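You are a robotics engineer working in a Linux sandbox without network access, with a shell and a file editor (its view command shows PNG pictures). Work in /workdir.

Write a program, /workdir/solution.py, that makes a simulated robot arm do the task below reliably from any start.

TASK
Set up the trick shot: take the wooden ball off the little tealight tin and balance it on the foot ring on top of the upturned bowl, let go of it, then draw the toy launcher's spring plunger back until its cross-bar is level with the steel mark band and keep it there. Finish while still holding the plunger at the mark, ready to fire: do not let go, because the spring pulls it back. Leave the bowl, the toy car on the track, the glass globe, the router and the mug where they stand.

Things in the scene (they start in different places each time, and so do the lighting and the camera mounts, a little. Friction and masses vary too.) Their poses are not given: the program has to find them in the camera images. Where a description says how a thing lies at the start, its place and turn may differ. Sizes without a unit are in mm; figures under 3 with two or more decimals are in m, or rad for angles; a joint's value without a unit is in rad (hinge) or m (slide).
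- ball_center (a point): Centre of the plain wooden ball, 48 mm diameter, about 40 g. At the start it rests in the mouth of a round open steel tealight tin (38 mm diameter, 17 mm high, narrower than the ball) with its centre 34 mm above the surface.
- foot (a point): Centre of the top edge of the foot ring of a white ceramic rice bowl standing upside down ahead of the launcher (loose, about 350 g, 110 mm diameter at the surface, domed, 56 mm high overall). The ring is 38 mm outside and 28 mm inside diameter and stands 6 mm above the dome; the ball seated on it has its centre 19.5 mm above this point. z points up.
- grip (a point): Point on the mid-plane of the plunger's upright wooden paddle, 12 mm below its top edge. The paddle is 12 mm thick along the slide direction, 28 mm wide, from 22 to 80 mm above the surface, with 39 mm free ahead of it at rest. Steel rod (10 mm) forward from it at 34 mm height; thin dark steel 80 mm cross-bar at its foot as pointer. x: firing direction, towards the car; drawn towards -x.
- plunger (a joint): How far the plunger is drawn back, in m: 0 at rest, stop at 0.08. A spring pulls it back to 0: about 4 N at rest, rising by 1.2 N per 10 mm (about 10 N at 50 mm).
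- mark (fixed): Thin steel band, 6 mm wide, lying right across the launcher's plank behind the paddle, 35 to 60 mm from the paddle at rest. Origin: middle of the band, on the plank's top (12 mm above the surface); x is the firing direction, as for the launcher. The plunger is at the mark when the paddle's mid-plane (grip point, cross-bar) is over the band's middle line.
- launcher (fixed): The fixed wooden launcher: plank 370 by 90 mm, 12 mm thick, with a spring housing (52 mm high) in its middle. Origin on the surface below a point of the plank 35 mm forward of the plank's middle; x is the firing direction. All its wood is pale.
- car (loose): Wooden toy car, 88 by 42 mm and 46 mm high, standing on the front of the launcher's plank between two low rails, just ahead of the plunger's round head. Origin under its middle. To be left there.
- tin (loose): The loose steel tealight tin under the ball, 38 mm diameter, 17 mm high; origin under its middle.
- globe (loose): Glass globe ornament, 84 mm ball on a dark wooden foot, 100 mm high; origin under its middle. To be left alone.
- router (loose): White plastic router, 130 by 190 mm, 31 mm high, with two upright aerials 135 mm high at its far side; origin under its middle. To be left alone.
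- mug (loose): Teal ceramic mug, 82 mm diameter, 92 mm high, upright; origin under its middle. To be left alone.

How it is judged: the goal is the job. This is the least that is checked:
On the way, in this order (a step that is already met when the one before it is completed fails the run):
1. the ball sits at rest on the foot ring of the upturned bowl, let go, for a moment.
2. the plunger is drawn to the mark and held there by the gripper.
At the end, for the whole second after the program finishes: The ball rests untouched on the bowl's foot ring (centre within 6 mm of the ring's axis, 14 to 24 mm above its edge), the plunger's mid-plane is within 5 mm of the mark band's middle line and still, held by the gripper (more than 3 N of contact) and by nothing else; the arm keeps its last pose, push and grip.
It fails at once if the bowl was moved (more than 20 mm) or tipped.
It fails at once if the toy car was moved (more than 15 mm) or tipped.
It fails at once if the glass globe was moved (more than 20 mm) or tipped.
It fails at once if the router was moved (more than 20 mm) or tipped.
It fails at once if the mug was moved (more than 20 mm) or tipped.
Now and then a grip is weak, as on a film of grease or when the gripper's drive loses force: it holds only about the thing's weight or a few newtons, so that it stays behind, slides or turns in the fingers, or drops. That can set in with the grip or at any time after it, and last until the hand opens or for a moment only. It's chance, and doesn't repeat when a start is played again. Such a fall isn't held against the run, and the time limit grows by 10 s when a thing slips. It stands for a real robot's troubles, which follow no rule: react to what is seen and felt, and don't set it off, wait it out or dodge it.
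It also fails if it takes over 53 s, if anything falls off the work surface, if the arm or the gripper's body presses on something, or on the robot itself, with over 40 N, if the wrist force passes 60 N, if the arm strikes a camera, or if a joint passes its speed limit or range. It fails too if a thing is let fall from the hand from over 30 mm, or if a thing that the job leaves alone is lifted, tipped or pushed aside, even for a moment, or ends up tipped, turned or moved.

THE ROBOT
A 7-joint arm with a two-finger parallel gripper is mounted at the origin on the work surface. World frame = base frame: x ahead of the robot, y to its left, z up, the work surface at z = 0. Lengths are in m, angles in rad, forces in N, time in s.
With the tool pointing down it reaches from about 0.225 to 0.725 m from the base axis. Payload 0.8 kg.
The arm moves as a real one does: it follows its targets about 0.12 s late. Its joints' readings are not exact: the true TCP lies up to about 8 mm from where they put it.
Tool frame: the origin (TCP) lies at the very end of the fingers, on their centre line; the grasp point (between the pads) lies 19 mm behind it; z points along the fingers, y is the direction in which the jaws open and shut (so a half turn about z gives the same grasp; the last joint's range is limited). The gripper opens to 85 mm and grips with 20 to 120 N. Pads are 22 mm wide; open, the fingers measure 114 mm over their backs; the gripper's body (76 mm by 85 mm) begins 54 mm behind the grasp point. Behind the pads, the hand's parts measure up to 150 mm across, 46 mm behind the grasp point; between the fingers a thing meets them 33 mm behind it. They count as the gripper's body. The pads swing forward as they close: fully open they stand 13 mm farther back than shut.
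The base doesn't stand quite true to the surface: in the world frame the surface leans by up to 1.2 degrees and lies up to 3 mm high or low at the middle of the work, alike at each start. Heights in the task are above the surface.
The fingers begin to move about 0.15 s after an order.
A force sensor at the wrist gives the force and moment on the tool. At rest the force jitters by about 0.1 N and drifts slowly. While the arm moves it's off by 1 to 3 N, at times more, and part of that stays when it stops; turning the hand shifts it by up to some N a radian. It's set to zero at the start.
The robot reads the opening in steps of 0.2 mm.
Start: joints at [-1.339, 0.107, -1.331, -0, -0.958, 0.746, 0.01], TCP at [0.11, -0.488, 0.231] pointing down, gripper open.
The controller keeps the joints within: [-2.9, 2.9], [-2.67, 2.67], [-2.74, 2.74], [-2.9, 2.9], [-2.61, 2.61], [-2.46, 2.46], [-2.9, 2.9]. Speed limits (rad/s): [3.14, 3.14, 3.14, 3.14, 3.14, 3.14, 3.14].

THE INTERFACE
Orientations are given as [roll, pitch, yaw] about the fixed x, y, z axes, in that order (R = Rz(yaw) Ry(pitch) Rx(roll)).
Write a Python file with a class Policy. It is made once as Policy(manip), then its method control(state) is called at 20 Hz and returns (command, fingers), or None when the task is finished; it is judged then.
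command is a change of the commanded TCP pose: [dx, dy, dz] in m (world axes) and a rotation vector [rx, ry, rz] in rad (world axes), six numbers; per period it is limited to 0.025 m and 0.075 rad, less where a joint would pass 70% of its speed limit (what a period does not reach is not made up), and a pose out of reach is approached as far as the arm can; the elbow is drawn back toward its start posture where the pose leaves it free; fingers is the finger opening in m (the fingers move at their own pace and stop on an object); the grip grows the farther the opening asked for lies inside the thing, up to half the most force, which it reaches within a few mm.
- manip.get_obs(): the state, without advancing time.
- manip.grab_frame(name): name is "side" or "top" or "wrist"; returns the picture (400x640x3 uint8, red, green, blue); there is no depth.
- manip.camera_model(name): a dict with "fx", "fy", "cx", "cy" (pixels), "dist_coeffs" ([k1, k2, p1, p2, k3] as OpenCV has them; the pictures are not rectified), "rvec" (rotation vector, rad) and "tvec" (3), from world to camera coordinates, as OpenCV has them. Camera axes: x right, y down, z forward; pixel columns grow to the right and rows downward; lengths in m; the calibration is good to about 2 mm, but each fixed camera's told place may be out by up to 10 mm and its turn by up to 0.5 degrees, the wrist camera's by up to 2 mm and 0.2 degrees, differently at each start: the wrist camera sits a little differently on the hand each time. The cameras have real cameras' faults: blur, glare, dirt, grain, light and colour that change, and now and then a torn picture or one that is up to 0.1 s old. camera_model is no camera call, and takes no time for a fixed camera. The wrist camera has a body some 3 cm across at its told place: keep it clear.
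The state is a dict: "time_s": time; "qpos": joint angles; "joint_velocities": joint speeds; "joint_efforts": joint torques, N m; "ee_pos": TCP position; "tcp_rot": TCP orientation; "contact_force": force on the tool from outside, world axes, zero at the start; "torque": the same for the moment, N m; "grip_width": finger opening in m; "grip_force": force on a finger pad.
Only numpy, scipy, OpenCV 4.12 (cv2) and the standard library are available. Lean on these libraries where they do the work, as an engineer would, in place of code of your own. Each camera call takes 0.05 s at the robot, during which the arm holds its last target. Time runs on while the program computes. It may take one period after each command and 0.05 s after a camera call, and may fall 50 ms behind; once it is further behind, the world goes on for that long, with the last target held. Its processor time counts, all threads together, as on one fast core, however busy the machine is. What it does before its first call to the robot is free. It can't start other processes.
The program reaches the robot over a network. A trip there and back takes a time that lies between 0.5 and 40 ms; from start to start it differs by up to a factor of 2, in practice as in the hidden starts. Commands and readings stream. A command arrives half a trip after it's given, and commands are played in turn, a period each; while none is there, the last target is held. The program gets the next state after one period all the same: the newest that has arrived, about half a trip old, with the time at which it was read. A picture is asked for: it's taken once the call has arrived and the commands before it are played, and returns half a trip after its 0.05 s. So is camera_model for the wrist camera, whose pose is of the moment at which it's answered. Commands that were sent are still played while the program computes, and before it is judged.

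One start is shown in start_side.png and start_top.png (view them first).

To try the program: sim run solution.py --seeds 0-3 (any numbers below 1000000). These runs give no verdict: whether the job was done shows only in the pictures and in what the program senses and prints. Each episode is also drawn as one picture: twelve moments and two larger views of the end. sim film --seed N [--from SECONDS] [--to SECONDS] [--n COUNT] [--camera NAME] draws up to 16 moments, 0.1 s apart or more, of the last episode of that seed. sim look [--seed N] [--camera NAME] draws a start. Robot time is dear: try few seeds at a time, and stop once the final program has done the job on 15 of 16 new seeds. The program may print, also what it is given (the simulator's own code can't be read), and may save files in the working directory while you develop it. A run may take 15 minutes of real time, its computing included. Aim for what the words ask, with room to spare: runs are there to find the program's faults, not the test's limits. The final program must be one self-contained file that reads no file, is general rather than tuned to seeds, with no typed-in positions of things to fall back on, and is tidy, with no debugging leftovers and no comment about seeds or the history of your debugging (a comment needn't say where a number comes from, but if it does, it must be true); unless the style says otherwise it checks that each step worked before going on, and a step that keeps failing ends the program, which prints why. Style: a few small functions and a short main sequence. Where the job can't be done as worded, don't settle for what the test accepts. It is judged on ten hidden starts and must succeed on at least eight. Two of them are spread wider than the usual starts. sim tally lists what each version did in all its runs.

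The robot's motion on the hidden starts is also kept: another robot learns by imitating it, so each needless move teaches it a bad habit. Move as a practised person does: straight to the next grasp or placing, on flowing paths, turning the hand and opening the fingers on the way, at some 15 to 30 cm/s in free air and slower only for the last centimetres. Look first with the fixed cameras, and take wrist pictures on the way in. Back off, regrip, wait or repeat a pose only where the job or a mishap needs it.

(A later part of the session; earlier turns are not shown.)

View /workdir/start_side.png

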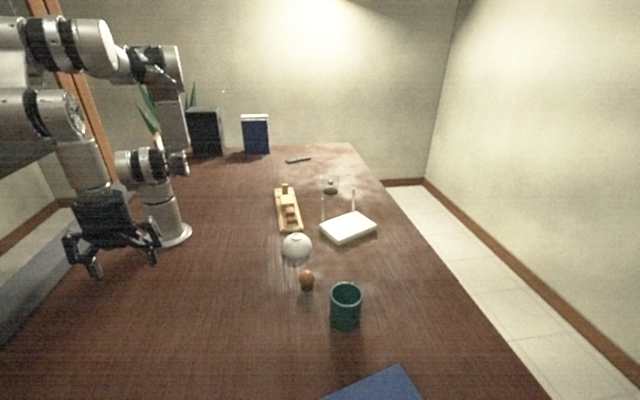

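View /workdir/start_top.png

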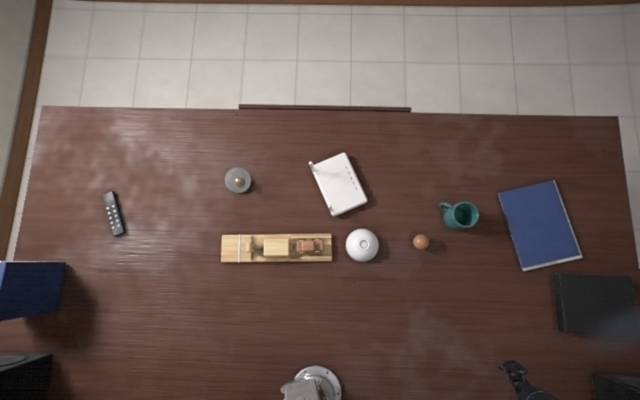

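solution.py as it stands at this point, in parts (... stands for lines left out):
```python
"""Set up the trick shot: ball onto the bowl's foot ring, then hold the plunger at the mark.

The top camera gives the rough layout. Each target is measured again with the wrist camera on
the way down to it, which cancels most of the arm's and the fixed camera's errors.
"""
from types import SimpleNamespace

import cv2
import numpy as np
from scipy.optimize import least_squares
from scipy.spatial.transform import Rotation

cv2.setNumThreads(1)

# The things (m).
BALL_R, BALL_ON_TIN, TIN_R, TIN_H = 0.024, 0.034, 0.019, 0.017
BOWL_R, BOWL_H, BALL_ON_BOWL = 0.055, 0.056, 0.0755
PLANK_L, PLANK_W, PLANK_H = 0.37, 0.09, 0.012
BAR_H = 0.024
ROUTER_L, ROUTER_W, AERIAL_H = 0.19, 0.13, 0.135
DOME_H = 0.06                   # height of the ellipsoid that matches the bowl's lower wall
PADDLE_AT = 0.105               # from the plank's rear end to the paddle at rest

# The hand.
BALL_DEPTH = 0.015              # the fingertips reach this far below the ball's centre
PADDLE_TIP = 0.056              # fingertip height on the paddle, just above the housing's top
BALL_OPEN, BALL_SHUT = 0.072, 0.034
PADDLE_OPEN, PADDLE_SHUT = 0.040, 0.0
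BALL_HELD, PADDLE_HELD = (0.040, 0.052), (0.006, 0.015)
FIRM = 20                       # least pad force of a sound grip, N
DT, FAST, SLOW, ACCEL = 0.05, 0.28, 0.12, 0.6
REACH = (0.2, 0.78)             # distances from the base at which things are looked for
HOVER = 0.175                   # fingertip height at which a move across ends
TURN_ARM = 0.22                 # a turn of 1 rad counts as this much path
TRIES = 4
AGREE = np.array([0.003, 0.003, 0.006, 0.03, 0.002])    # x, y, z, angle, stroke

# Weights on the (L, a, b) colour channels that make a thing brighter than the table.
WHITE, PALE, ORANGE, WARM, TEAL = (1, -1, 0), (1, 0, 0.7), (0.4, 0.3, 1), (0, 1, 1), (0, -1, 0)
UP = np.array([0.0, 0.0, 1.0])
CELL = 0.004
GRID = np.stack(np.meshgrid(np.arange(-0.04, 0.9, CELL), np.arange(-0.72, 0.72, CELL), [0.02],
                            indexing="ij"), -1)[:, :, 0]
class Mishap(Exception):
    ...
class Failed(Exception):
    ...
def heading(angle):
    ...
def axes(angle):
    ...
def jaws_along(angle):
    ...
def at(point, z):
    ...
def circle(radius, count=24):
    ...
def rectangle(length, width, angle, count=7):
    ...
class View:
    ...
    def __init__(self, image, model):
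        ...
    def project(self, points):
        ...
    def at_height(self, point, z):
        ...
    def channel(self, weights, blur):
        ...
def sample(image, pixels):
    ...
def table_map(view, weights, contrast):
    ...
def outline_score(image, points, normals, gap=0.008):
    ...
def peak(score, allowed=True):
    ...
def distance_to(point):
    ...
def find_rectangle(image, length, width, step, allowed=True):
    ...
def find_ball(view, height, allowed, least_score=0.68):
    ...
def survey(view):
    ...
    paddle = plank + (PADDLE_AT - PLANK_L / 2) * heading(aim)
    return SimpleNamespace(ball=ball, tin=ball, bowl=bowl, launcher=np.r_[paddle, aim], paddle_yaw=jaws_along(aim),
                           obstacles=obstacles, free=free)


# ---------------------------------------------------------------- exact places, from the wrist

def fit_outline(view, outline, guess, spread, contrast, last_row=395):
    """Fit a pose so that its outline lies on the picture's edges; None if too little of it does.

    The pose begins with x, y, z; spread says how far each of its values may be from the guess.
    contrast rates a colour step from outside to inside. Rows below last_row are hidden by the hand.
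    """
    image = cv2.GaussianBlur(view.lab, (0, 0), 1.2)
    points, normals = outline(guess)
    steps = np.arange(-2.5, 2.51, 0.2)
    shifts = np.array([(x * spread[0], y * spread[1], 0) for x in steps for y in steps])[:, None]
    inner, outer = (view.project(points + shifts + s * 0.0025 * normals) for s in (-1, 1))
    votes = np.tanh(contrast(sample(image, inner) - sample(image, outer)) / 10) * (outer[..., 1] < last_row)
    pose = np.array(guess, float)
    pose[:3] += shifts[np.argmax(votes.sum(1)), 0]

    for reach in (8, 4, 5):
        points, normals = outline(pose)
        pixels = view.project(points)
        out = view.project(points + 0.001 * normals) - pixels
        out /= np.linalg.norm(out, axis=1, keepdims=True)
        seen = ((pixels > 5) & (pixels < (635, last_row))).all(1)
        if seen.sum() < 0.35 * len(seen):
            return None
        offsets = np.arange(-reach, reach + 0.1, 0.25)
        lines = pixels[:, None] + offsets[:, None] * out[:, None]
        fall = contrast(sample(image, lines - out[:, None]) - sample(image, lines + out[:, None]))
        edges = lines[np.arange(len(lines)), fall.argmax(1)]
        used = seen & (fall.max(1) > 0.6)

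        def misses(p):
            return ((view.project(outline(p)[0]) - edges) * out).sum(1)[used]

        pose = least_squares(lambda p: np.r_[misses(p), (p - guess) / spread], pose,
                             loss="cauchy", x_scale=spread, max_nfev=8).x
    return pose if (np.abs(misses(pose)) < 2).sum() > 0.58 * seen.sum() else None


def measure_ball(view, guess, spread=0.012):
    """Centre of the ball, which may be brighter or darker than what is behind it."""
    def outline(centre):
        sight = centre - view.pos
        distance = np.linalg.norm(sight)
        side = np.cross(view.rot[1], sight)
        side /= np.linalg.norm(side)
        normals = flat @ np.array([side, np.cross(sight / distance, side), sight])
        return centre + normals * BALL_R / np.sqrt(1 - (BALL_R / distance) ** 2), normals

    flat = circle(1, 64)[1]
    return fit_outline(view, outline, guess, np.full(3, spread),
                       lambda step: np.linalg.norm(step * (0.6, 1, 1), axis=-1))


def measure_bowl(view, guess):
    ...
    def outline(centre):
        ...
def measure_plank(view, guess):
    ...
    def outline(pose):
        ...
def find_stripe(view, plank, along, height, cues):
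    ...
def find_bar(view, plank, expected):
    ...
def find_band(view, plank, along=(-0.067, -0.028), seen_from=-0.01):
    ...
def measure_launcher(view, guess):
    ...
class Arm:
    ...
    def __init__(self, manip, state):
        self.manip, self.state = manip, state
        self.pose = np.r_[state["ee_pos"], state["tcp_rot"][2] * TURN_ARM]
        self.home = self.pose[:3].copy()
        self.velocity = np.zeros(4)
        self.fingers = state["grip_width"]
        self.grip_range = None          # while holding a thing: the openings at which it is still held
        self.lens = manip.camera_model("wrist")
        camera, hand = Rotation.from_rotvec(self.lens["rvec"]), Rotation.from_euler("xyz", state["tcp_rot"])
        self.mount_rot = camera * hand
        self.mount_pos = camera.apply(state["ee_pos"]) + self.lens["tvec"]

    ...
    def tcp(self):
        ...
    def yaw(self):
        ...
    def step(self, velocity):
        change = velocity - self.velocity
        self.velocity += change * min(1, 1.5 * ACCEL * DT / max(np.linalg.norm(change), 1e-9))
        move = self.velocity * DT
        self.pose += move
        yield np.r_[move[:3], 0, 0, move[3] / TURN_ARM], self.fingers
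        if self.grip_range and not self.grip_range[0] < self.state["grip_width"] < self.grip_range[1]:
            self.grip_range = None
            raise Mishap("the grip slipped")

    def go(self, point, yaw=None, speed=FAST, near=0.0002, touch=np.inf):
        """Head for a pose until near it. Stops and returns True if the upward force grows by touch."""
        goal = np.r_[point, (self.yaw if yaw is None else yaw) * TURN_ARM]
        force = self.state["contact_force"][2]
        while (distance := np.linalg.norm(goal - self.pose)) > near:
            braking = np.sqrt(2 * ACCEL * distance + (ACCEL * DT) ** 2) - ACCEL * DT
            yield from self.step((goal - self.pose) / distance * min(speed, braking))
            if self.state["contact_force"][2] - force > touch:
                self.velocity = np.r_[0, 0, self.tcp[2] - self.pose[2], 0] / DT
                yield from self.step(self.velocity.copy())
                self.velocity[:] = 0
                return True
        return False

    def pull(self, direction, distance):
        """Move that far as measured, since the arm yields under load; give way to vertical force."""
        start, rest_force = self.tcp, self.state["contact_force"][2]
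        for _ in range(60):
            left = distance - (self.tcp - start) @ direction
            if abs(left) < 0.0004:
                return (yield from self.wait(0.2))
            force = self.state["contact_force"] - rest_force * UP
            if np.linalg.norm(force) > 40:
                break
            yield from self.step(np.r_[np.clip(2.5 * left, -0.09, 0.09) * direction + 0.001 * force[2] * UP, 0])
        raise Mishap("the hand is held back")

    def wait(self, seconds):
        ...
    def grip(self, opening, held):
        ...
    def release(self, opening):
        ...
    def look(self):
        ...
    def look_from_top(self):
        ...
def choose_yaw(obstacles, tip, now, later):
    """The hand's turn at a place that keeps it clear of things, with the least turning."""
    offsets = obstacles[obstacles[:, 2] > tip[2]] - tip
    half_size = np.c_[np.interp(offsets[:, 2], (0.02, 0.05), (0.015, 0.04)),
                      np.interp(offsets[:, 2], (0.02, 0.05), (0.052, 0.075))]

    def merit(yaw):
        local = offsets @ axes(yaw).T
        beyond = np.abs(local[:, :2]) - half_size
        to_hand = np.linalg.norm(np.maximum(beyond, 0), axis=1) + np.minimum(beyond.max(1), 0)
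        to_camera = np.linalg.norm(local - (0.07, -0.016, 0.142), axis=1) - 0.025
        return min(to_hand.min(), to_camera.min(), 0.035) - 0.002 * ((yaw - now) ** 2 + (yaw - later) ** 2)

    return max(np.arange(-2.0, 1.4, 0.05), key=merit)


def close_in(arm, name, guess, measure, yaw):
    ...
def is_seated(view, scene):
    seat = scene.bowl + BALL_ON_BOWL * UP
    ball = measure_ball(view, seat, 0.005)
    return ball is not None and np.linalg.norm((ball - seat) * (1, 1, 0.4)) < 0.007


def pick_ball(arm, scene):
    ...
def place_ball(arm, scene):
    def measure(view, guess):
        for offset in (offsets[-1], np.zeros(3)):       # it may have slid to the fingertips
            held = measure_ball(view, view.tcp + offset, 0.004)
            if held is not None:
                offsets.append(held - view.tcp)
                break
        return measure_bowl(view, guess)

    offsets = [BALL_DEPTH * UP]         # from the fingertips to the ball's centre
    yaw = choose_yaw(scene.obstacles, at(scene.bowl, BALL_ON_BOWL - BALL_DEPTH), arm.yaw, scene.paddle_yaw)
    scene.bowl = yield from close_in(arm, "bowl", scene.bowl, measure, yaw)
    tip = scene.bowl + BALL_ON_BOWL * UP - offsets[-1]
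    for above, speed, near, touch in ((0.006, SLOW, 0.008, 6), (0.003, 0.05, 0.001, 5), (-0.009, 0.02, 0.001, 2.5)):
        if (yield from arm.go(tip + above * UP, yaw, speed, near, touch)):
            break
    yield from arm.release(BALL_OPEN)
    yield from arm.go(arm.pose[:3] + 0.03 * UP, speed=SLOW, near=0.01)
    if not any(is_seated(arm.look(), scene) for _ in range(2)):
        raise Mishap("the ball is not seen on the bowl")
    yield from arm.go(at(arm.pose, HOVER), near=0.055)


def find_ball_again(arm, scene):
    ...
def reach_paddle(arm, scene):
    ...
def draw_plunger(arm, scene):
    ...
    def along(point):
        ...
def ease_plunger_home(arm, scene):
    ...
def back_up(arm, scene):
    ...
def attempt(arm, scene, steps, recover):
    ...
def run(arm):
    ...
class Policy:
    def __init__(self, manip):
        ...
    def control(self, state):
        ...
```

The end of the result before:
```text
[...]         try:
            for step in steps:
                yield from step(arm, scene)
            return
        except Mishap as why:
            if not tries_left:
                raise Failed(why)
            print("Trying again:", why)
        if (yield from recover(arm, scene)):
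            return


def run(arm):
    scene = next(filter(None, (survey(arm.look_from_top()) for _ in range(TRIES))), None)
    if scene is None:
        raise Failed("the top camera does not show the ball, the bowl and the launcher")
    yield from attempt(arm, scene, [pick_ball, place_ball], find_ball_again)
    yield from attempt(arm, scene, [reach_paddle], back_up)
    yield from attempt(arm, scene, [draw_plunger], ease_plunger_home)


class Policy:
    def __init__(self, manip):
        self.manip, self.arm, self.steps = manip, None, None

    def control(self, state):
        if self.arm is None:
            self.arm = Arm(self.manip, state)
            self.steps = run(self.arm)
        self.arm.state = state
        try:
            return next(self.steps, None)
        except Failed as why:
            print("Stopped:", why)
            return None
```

```bash
cd /workdir; python - <<'E'
s=open('solution.py').read()
def rep(a,b):
    global s
    assert s.count(a)==1,(a,s.count(a))
    s=s.replace(a,b)
rep("from types import","from collections import deque\nfrom types import")
rep('''        self.fingers = state["grip_width"]
''','''        self.fingers = state["grip_width"]
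        self.upward = deque([0.0], 11)  # the latest readings of the upward force
''')
rep('''self.fingers
        if self.grip_range and''','''self.fingers
        self.upward.append(self.state["contact_force"][2])
        if self.grip_range and''')
rep('''        force = self.state["contact_force"][2]
        while (distance := np.linalg.norm(goal - self.pose)) > near:
            braking = np.sqrt(2 * ACCEL * distance + (ACCEL * DT) ** 2) - ACCEL * DT
            yield from self.step((goal - self.pose) / distance * min(speed, braking))
            if self.state["contact_force"][2] - force > touch:
                self.velocity = np.r_[0, 0, self.tcp[2] - self.pose[2], 0] / DT
                yield from self.step(self.velocity.copy())
                self.velocity[:] = 0
                return True
''','''        limit = np.median(self.upward) + touch
        while (distance := np.linalg.norm(goal - self.pose)) > near:
            if self.upward[-1] > limit:
                self.velocity = np.r_[0, 0, self.tcp[2] - self.pose[2], 0] / DT     # take back the target's lead
                yield from self.step(self.velocity.copy())
                self.velocity[:] = 0
                return True
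            braking = np.sqrt(2 * ACCEL * distance + (ACCEL * DT) ** 2) - ACCEL * DT
            yield from self.step((goal - self.pose) / distance * min(speed, braking))
''')
rep('''    for above, speed, near, touch in ((0.006, SLOW, 0.008, 6), (0.003, 0.05, 0.001, 5), (-0.009, 0.02, 0.001, 2.5)):
        if (yield from arm.go(tip + above * UP, yaw, speed, near, touch)):
            break
''','''    yield from arm.go(tip + 0.006 * UP, yaw, SLOW, near=0.008, touch=7)
    yield from arm.go(tip + 0.003 * UP, yaw, 0.05, near=0.001, touch=4)
    yield from arm.go(tip - 0.009 * UP, yaw, 0.02, near=0.001, touch=2.5)       # only this touch ends the descent
''')
rep('''        start, rest_force = self.tcp, self.state["contact_force"][2]''','''        start, rest_force = self.tcp, self.upward[-1]''')
rep("DT, FAST, SLOW, ACCEL = 0.05, 0.28, 0.12, 0.6\n","DT = 0.05                       # control period, s\nFAST, SLOW, ACCEL = 0.28, 0.12, 0.6     # m/s, m/s, m/s^2\n")
rep("BAR_H = 0.024\nROUTER_L, ROUTER_W, AERIAL_H = 0.19, 0.13, 0.135\n","ROUTER_L, ROUTER_W, AERIAL_H = 0.19, 0.13, 0.135\nBAR_H = 0.024                   # height of the cross-bar\n")
rep('''    offsets = obstacles[obstacles[:, 2] > tip[2]] - tip
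''','''    offsets = obstacles[obstacles[:, 2] > tip[2]] - tip
    # The hand as a box that widens above the fingers, and the camera as a ball beside it.
''')
open('solution.py','w').write(s)
E
cat > dev/t10.py <<'E'
import sys;sys.path.insert(0,'.')
from solution import *
import pickle,glob
np.set_printoptions(precision=1,suppress=True,linewidth=200)
exec(open('dev/t8.py').read().split('rng=')[1].split('res=')[0].join(['rng=','']))
o=[];mx=[]
for f in sorted(glob.glob('runs/*'))[2:]:
    R=pickle.load(open(f,'rb'))
    L=R['log'];F=np.array([l[0]['contact_force'][2] for l in L])
    mx.append(max(F[i]-np.median(F[i-15:i-4]) for i in range(15,len(L)) if L[i][0]['ee_pos'][2]>.075 and L[i][1][2]<L[i-1][1][2]))
    for n,t,i,r,a in R['calls']:
        if n=='measure_ball' and len(a)>1 and a[1]<.0045 and r is not None:
            for k in ['none','blur','noise']:
                v=View(deg(R['pics'][i][0],k),R['pics'][i][1]);p=measure_ball(v,a[0],.004);q=measure_ball(v,r-.015*UP,.004);w=measure_ball(v,r+.008*UP,.004)
                o.append([np.nan if x is None else np.linalg.norm(x-r)*1e3 for x in (p,q,w)])
o=np.array(o);print(np.array(mx));print(len(o),np.isnan(o).sum(0),np.nanmax(o,0),np.sort(o[np.isnan(o[:,0]),1]))
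E
OMP_NUM_THREADS=1 python dev/t10.py
```

```text
[3.3 2.5 4.  3.6 3.1 2.7 2.1 2.7 2.1 1.9 3.2 2.2 2.4 3.1 3.  2.3 2.8 2.2 2.6 2.5 2.3]
114 [17 69 39] [ 2.  14.1  7.4] [ 5. nan nan nan nan nan nan nan nan nan nan nan nan nan nan nan nan]
```

```bash
cd /workdir; python - <<'E'
s=open('solution.py').read()
def rep(a,b):
    global s
    assert s.count(a)==1,(a,s.count(a))
    s=s.replace(a,b)
rep("def fit_outline(view, outline, guess, spread, contrast, last_row=395):","def fit_outline(view, outline, guess, spread, contrast, last_row=395, rises=(0,)):")
rep('''are hidden by the hand.
''','''are hidden by the hand.
    A coarse search sideways, and over the given rises, comes before the fit.
''')
rep('''    steps = np.arange(-2.5, 2.51, 0.2)
    shifts = np.array([(x * spread[0], y * spread[1], 0) for x in steps for y in steps])[:, None]
''','''    steps = np.arange(-2.5 * spread[0], 2.5 * spread[0] + 0.001, 0.002)
    shifts = np.array([(x, y, z) for x in steps for y in steps for z in rises])[:, None]
''')
rep("def measure_ball(view, guess, spread=0.012):","def measure_ball(view, guess, spread=0.012, rises=(0,)):")
rep("(0.6, 1, 1), axis=-1))","(0.6, 1, 1), axis=-1), rises=rises)")
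a=s.index("        for offset in (offsets");b=s.index("        return measure_bowl(view, guess)")
s=s[:a]+'''        held = measure_ball(view, view.tcp + offsets[0], 0.004, np.arange(-0.018, 0.007, 0.003))    # it may have slid
        if held is not None:
            offsets.append(held - view.tcp)
'''+s[b:]
open('solution.py','w').write(s)
t=open('dev/t10.py').read()
t=t.replace("p=measure_ball(v,a[0],.004);q=measure_ball(v,r-.015*UP,.004);w=measure_ball(v,r+.008*UP,.004)","Z=np.arange(-0.018, 0.007, 0.003);p=measure_ball(v,a[0],.004,Z);q=measure_ball(v,r+.015*UP,.004,Z);w=measure_ball(v,r+.008*UP,.004,Z)")
open('dev/t10.py','w').write(t+"print(np.sort(np.nan_to_num(o),0)[-8:].T)")
E
OMP_NUM_THREADS=1 python dev/t8.py > o8.txt & OMP_NUM_THREADS=1 python dev/t10.py | tail -4; wait; grep -v -e none -e survey o8.txt | cut -c1-80
```

```text
114 [26 17 20] [8.8 5.9 9.1] [0.1 0.1 0.2 0.3 0.3 0.3 0.4 0.5 1.  1.  1.1 1.2 5.9 nan nan nan nan nan nan nan nan nan nan nan nan nan]
[[1.6 1.8 1.8 2.8 3.9 5.8 6.4 8.8]
 [1.1 1.1 1.2 1.5 1.6 1.7 1.9 5.9]
 [3.2 3.5 4.2 4.4 4.7 6.2 6.5 9.1]]
('measure_ball', 'blur') 0 / 21 max [1.  0.8 3.5] p90 [0.6 0.7 2.9]
('measure_ball', 'bright') 0 / 21 max [0.6 0.8 4.8] p90 [0.4 0.3 2.4]
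('measure_ball', 'dark') 0 / 21 max [0.7 0.5 2.4] p90 [0.2 0.4 1.1]
('measure_ball', 'haze') 0 / 21 max [0.1 0.3 1.2] p90 [0.1 0.2 0.5]
('measure_ball', 'noise') 1 / 21 max [ 4.3  7.9 21.9] p90 [0.6 0.8 3.1]
('measure_ball_hand', 'blur') 3 / 19 max [0.6 0.4 1.5] p90 [0.5 0.4 1.2]
('measure_ball_hand', 'bright') 0 / 19 max [0.3 0.3 0.7] p90 [0.2 0.2 0.6]
('measure_ball_hand', 'dark') 0 / 19 max [0.2 0.3 1.3] p90 [0.2 0.2 0.4]
('measure_ball_hand', 'haze') 0 / 19 max [0.2 0.2 0.4] p90 [0.1 0.1 0.4]
('measure_ball_hand', 'noise') 4 / 19 max [0.2 0.3 1.1] p90 [0.2 0.2 0.6]
('measure_ball_seat', 'blur') 1 / 19 max [0.6 0.4 1.1] p90 [0.6 0.4 1. ]
('measure_ball_seat', 'bright') 1 / 19 max [0.6 0.3 0.9] p90 [0.5 0.2 0.8]
('measure_ball_seat', 'dark') 0 / 19 max [0.2 0.5 0.7] p90 [0.2 0.1 0.5]
('measure_ball_seat', 'haze') 0 / 19 max [0.2 0.1 0.6] p90 [0.1 0.1 0.2]
('measure_ball_seat', 'noise') 1 / 19 max [0.4 0.3 1.7] p90 [0.3 0.2 0.9]
('measure_bowl', 'blur') 0 / 21 max [0.4 0.5 2. ] p90 [0.4 0.3 1.1]
('measure_bowl', 'bright') 0 / 21 max [0.7 0.2 2.4] p90 [0.5 0.2 1.8]
('measure_bowl', 'dark') 0 / 21 max [0.2 0.3 1.9] p90 [0.2 0.1 1. ]
('measure_bowl', 'haze') 0 / 21 max [0.1 0.1 0.4] p90 [0.1 0.1 0.3]
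('measure_bowl', 'noise') 0 / 21 max [0.6 0.2 1.8] p90 [0.3 0.2 1.4]
('measure_launcher', 'blur') 0 / 19 max [0.4 0.7 1.3 1.9 0.8] p90 [0.3 0.5 0.9 1
('measure_launcher', 'bright') 0 / 19 max [0.6 0.6 2.4 1.3 0.9] p90 [0.5 0.4 2.2
('measure_launcher', 'dark') 0 / 19 max [0.3 0.5 1.5 2.3 0.6] p90 [0.2 0.2 0.6 0
('measure_launcher', 'haze') 0 / 19 max [0.1 0.6 0.5 0.7 0.5] p90 [0.1 0.2 0.3 0
('measure_launcher', 'noise') 0 / 19 max [0.2 0.6 0.6 1.9 0.6] p90 [0.1 0.3 0.5
```

```bash
cd /workdir; cat > dev/ends.py <<'E'
import re,sys,cv2,numpy as np
rows=[]
for seed,p in re.findall(r'seed (\d+) drawn, picture: (\S+)',open(sys.argv[1]).read()):
    im=cv2.imread(p);w=im[675:,:600];t=im[675:,600:]
    a=np.hstack([w[100:400,150:370],cv2.resize(t[130:355,120:480],(480,300))]);cv2.putText(a,seed,(5,25),0,.8,(0,255,0),2);rows.append(a)
while len(rows)%2: rows.append(rows[0]*0)
cv2.imwrite('m1.png',np.vstack([np.hstack(rows[i:i+2]) for i in range(0,len(rows),2)]))
E
sim run solution.py --seeds 1000-1007 | tee o.txt | grep -v drawn; python dev/ends.py o.txt; grep -c drawn o.txt
```

View /workdir/m1.png

```text
seed 1000: ran (15.14 s, 0.34 s of it while the program computed)
  peaks (forces smoothed over 0.04 s; joint_speed as a share of its limit): {'wrist_N': 9.89, 'joint_speed': 0.21}
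seed 1001: ran (14.82 s, 0.38 s of it while the program computed)
  peaks (forces smoothed over 0.04 s; joint_speed as a share of its limit): {'wrist_N': 11.51, 'joint_speed': 0.24}
seed 1002: ran (14.86 s, 0.36 s of it while the program computed)
  peaks (forces smoothed over 0.04 s; joint_speed as a share of its limit): {'wrist_N': 10.95, 'joint_speed': 0.18}
seed 1003: ran (14.77 s, 0.4 s of it while the program computed)
  peaks (forces smoothed over 0.04 s; joint_speed as a share of its limit): {'wrist_N': 9.75, 'joint_speed': 0.17}
seed 1004: ran (15.13 s, 0.35 s of it while the program computed)
  peaks (forces smoothed over 0.04 s; joint_speed as a share of its limit): {'wrist_N': 9.62, 'joint_speed': 0.17}
seed 1005: ran (14.97 s, 0.38 s of it while the program computed)
  peaks (forces smoothed over 0.04 s; joint_speed as a share of its limit): {'wrist_N': 9.05, 'joint_speed': 0.19}
seed 1006: ran (19.79 s, 0.37 s of it while the program computed)
  peaks (forces smoothed over 0.04 s; joint_speed as a share of its limit): {'wrist_N': 9.5, 'joint_speed': 0.24}
  printed:
    Trying again: the grip slipped
seed 1007: ran (15.67 s, 0.29 s of it while the program computed)
  peaks (forces smoothed over 0.04 s; joint_speed as a share of its limit): {'wrist_N': 9.81, 'joint_speed': 0.21}
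8 run
8
```

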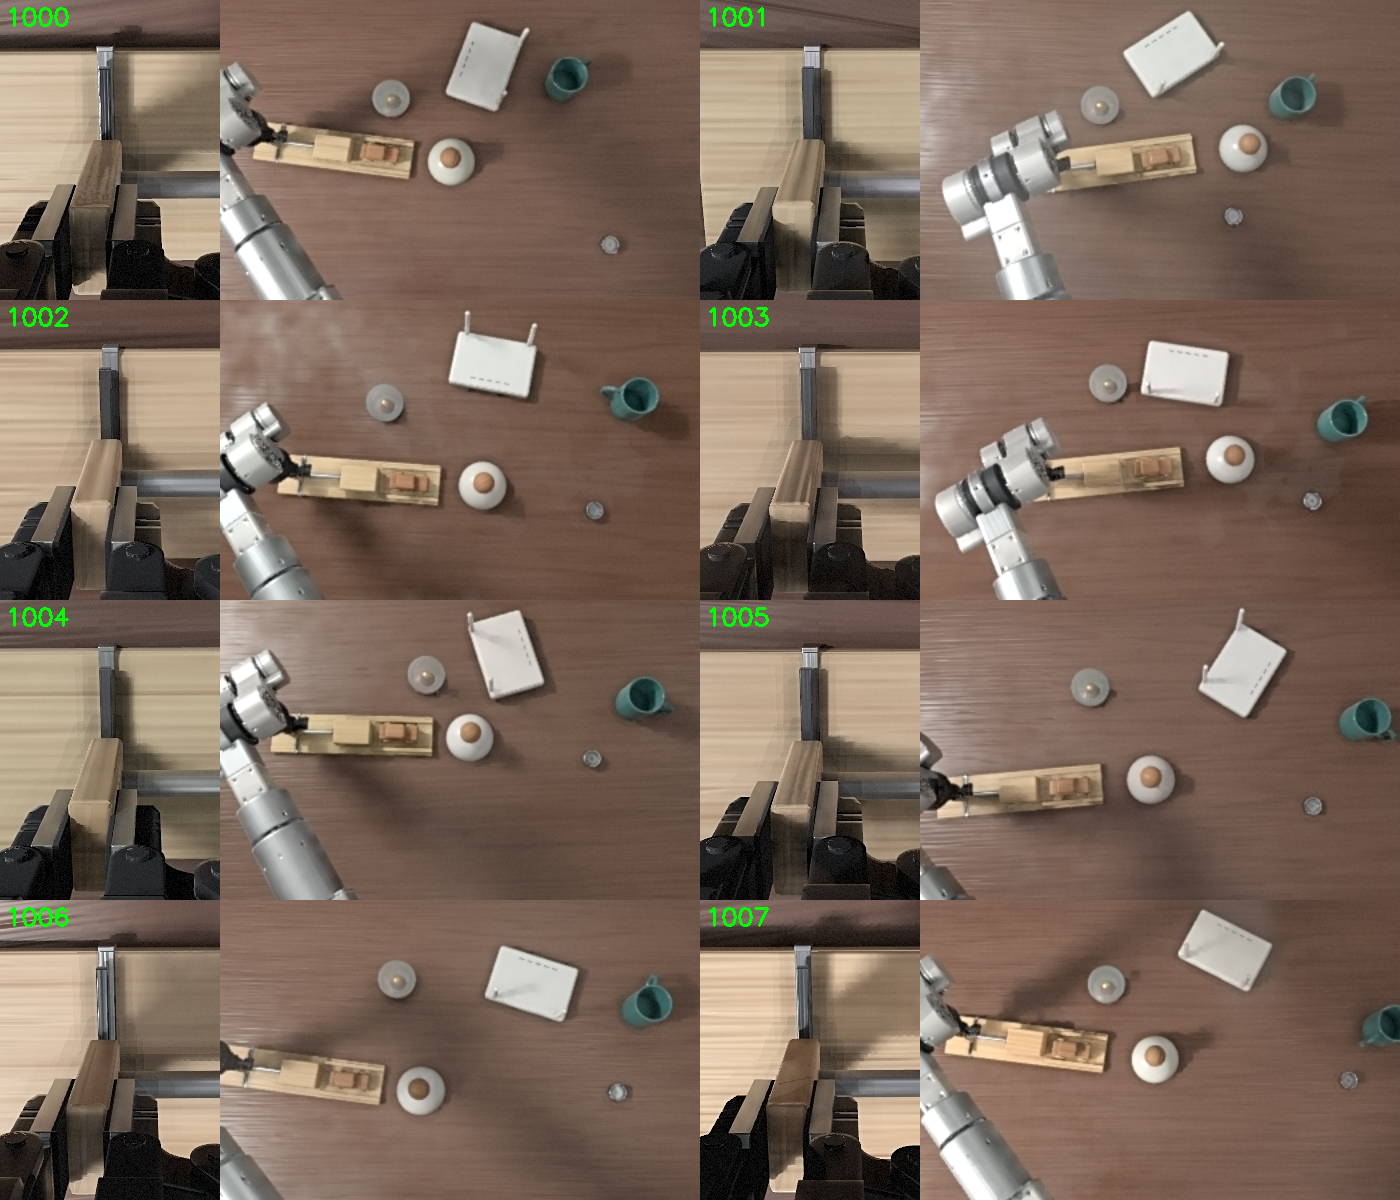

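```bash
cd /workdir; cp $(grep 'seed 1006 drawn' o.txt | awk '{print $NF}') m2.png; cp o.txt o1.txt; sim run solution.py --seeds 1008-1015 | tee o.txt | grep -v drawn; python dev/ends.py o.txt
```

View /workdir/m2.png

View /workdir/m1.png

```text
seed 1008: ran (15.46 s, 0.41 s of it while the program computed)
  peaks (forces smoothed over 0.04 s; joint_speed as a share of its limit): {'wrist_N': 9.24, 'joint_speed': 0.21}
seed 1009: ran (14.79 s, 0.36 s of it while the program computed)
  peaks (forces smoothed over 0.04 s; joint_speed as a share of its limit): {'wrist_N': 9.86, 'joint_speed': 0.25}
seed 1010: ran (14.75 s, 0.36 s of it while the program computed)
  peaks (forces smoothed over 0.04 s; joint_speed as a share of its limit): {'wrist_N': 9.03, 'joint_speed': 0.18}
seed 1011: ran (15.56 s, 0.36 s of it while the program computed)
  peaks (forces smoothed over 0.04 s; joint_speed as a share of its limit): {'wrist_N': 11.07, 'joint_speed': 0.19}
seed 1012: ran (15.57 s, 0.39 s of it while the program computed)
  peaks (forces smoothed over 0.04 s; joint_speed as a share of its limit): {'wrist_N': 10.76, 'joint_speed': 0.19}
seed 1013: ran (15.17 s, 0.37 s of it while the program computed)
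  peaks (forces smoothed over 0.04 s; joint_speed as a share of its limit): {'wrist_N': 9.98, 'joint_speed': 0.2}
seed 1014: ran (15.73 s, 0.3 s of it while the program computed)
  peaks (forces smoothed over 0.04 s; joint_speed as a share of its limit): {'wrist_N': 10.07, 'joint_speed': 0.18}
seed 1015: ran (16.34 s, 0.4 s of it while the program computed)
  peaks (forces smoothed over 0.04 s; joint_speed as a share of its limit): {'wrist_N': 11.21, 'joint_speed': 0.24}
8 run
```

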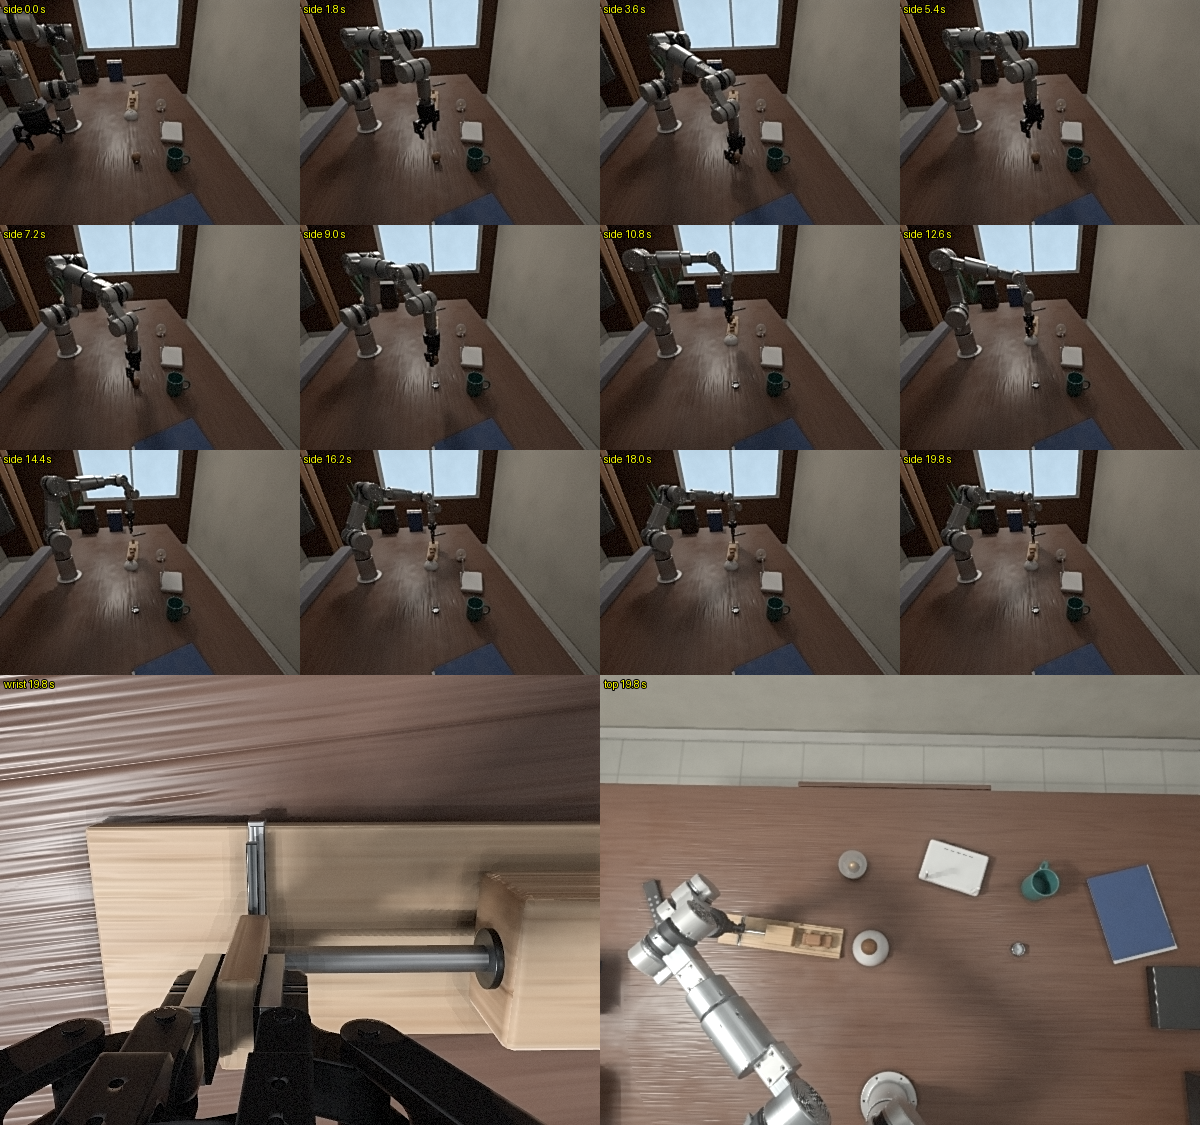

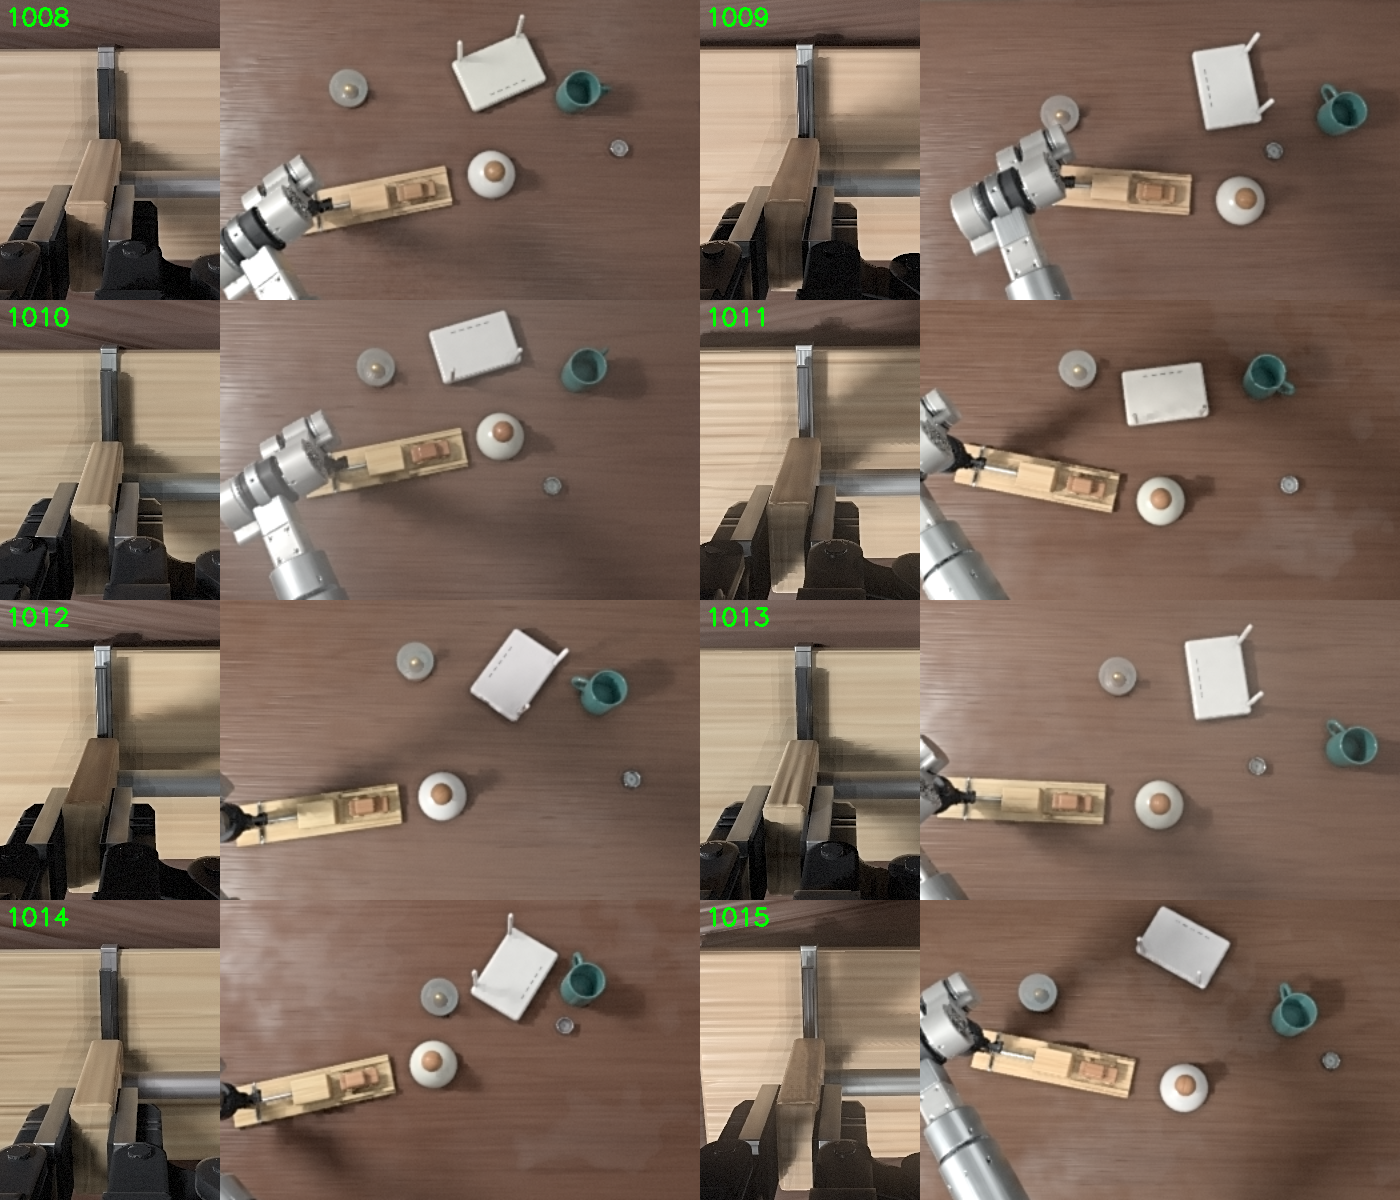

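```bash
cd /workdir; p=$(sim film --seed 1014 --from 0 --to 6 --n 9 --camera side | awk '{print $NF}' | tail -1); cp $p m0.png; p=$(sim film --seed 1014 --from 0 --to 15.5 --n 2 --camera top | awk '{print $NF}' | tail -1); cp $p m2.png; sim tally | tail -20; grep -n -i -E 'seed|open\(|pickle|debug' solution.py; wc -l solution.py
```

View /workdir/m0.png

View /workdir/m2.png

```text
versions 1-2: 26 runs
version 3, dev/explore.py: 4 runs, on seeds 9,11-12,18; peak wrist force 1 N, highest fall 0 mm, largest shift of a thing to be left alone 0 mm
version 4, dev/_t.py: 1 runs, on seeds 0; peak wrist force 10 N, highest fall 0 mm, largest shift of a thing to be left alone 0 mm
version 5, dev/_t.py: 1 runs, on seeds 0; peak wrist force 14 N, highest fall 0 mm, largest shift of a thing to be left alone 0 mm
version 6, dev/_t.py: 6 runs, on seeds 1-6; peak wrist force 12 N, highest fall 0 mm, largest shift of a thing to be left alone 0 mm
version 7, dev/_t.py: 8 runs, on seeds 3-4,7-12; peak wrist force 11 N, highest fall 0 mm, largest shift of a thing to be left alone 0 mm
version 8, dev/_t.py: 1 runs, on seeds 13; peak wrist force 11 N, highest fall 0 mm, largest shift of a thing to be left alone 0 mm
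version 9, dev/_t.py: 2 runs, on seeds 14-15; peak wrist force 10 N, highest fall 114 mm, largest shift of a thing to be left alone 0 mm
version 10, dev/_t.py: 1 runs, on seeds 16; peak wrist force 2 N, highest fall 77 mm, largest shift of a thing to be left alone 0 mm
version 11, dev/_t.py: 1 runs, on seeds 17; peak wrist force 11 N, highest fall 0 mm, largest shift of a thing to be left alone 0 mm
version 12, dev/reach.py: 1 runs, on seeds 7; peak wrist force 3 N, highest fall 0 mm, largest shift of a thing to be left alone 0 mm
version 13, dev/_t.py: 2 runs, on seeds 16,19; peak wrist force 10 N, highest fall 88 mm, largest shift of a thing to be left alone 0 mm
version 14, solution.py as it stands: 16 runs, on seeds 1000-1015; peak wrist force 12 N, highest fall 0 mm, largest shift of a thing to be left alone 1 mm
597 solution.py
```

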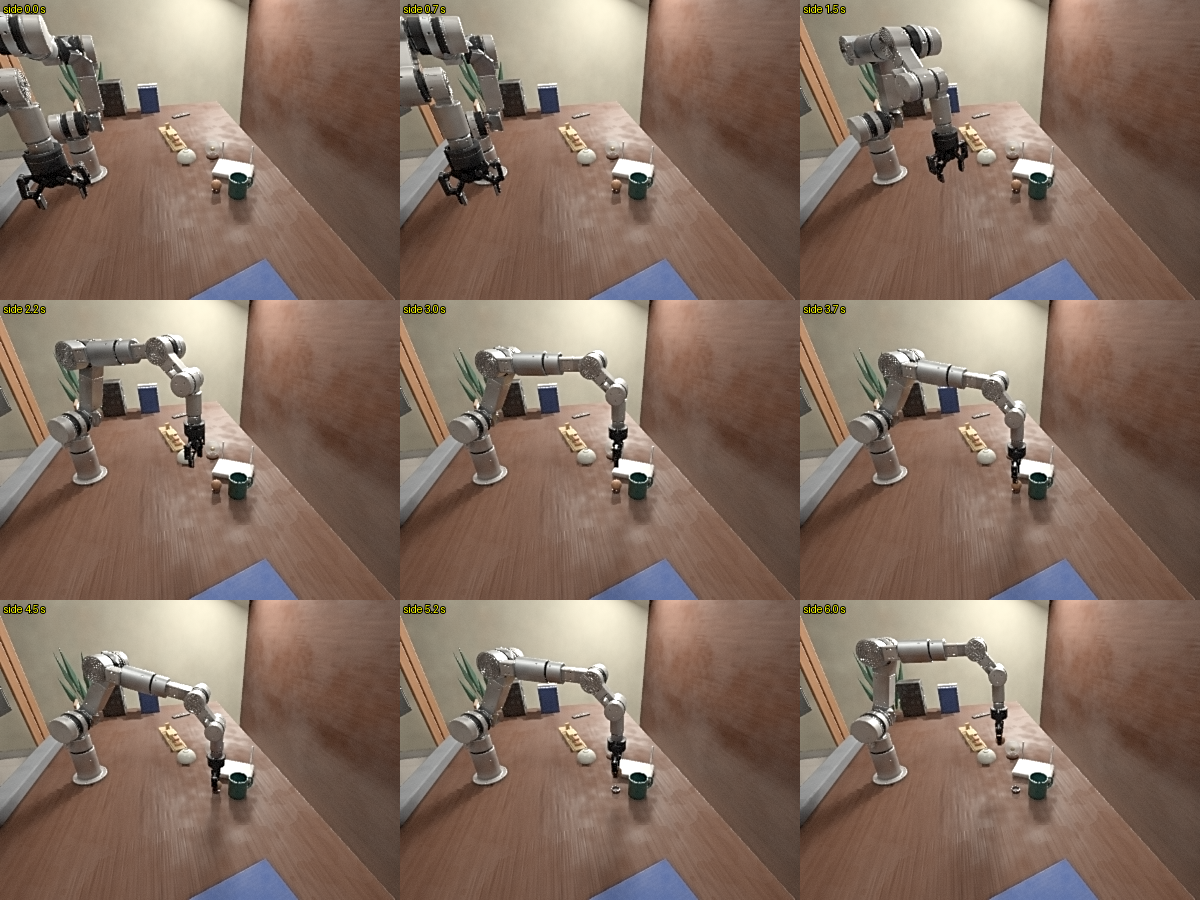

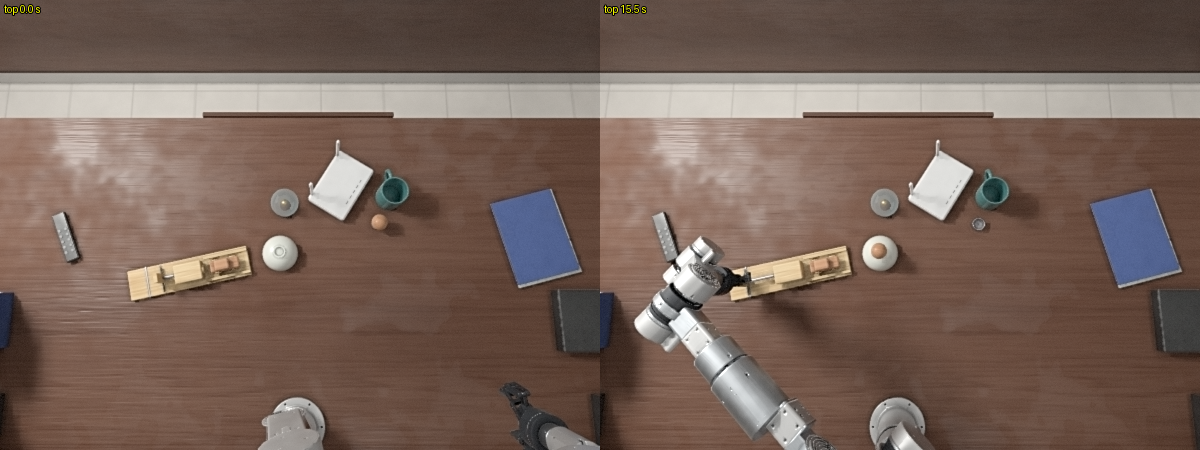

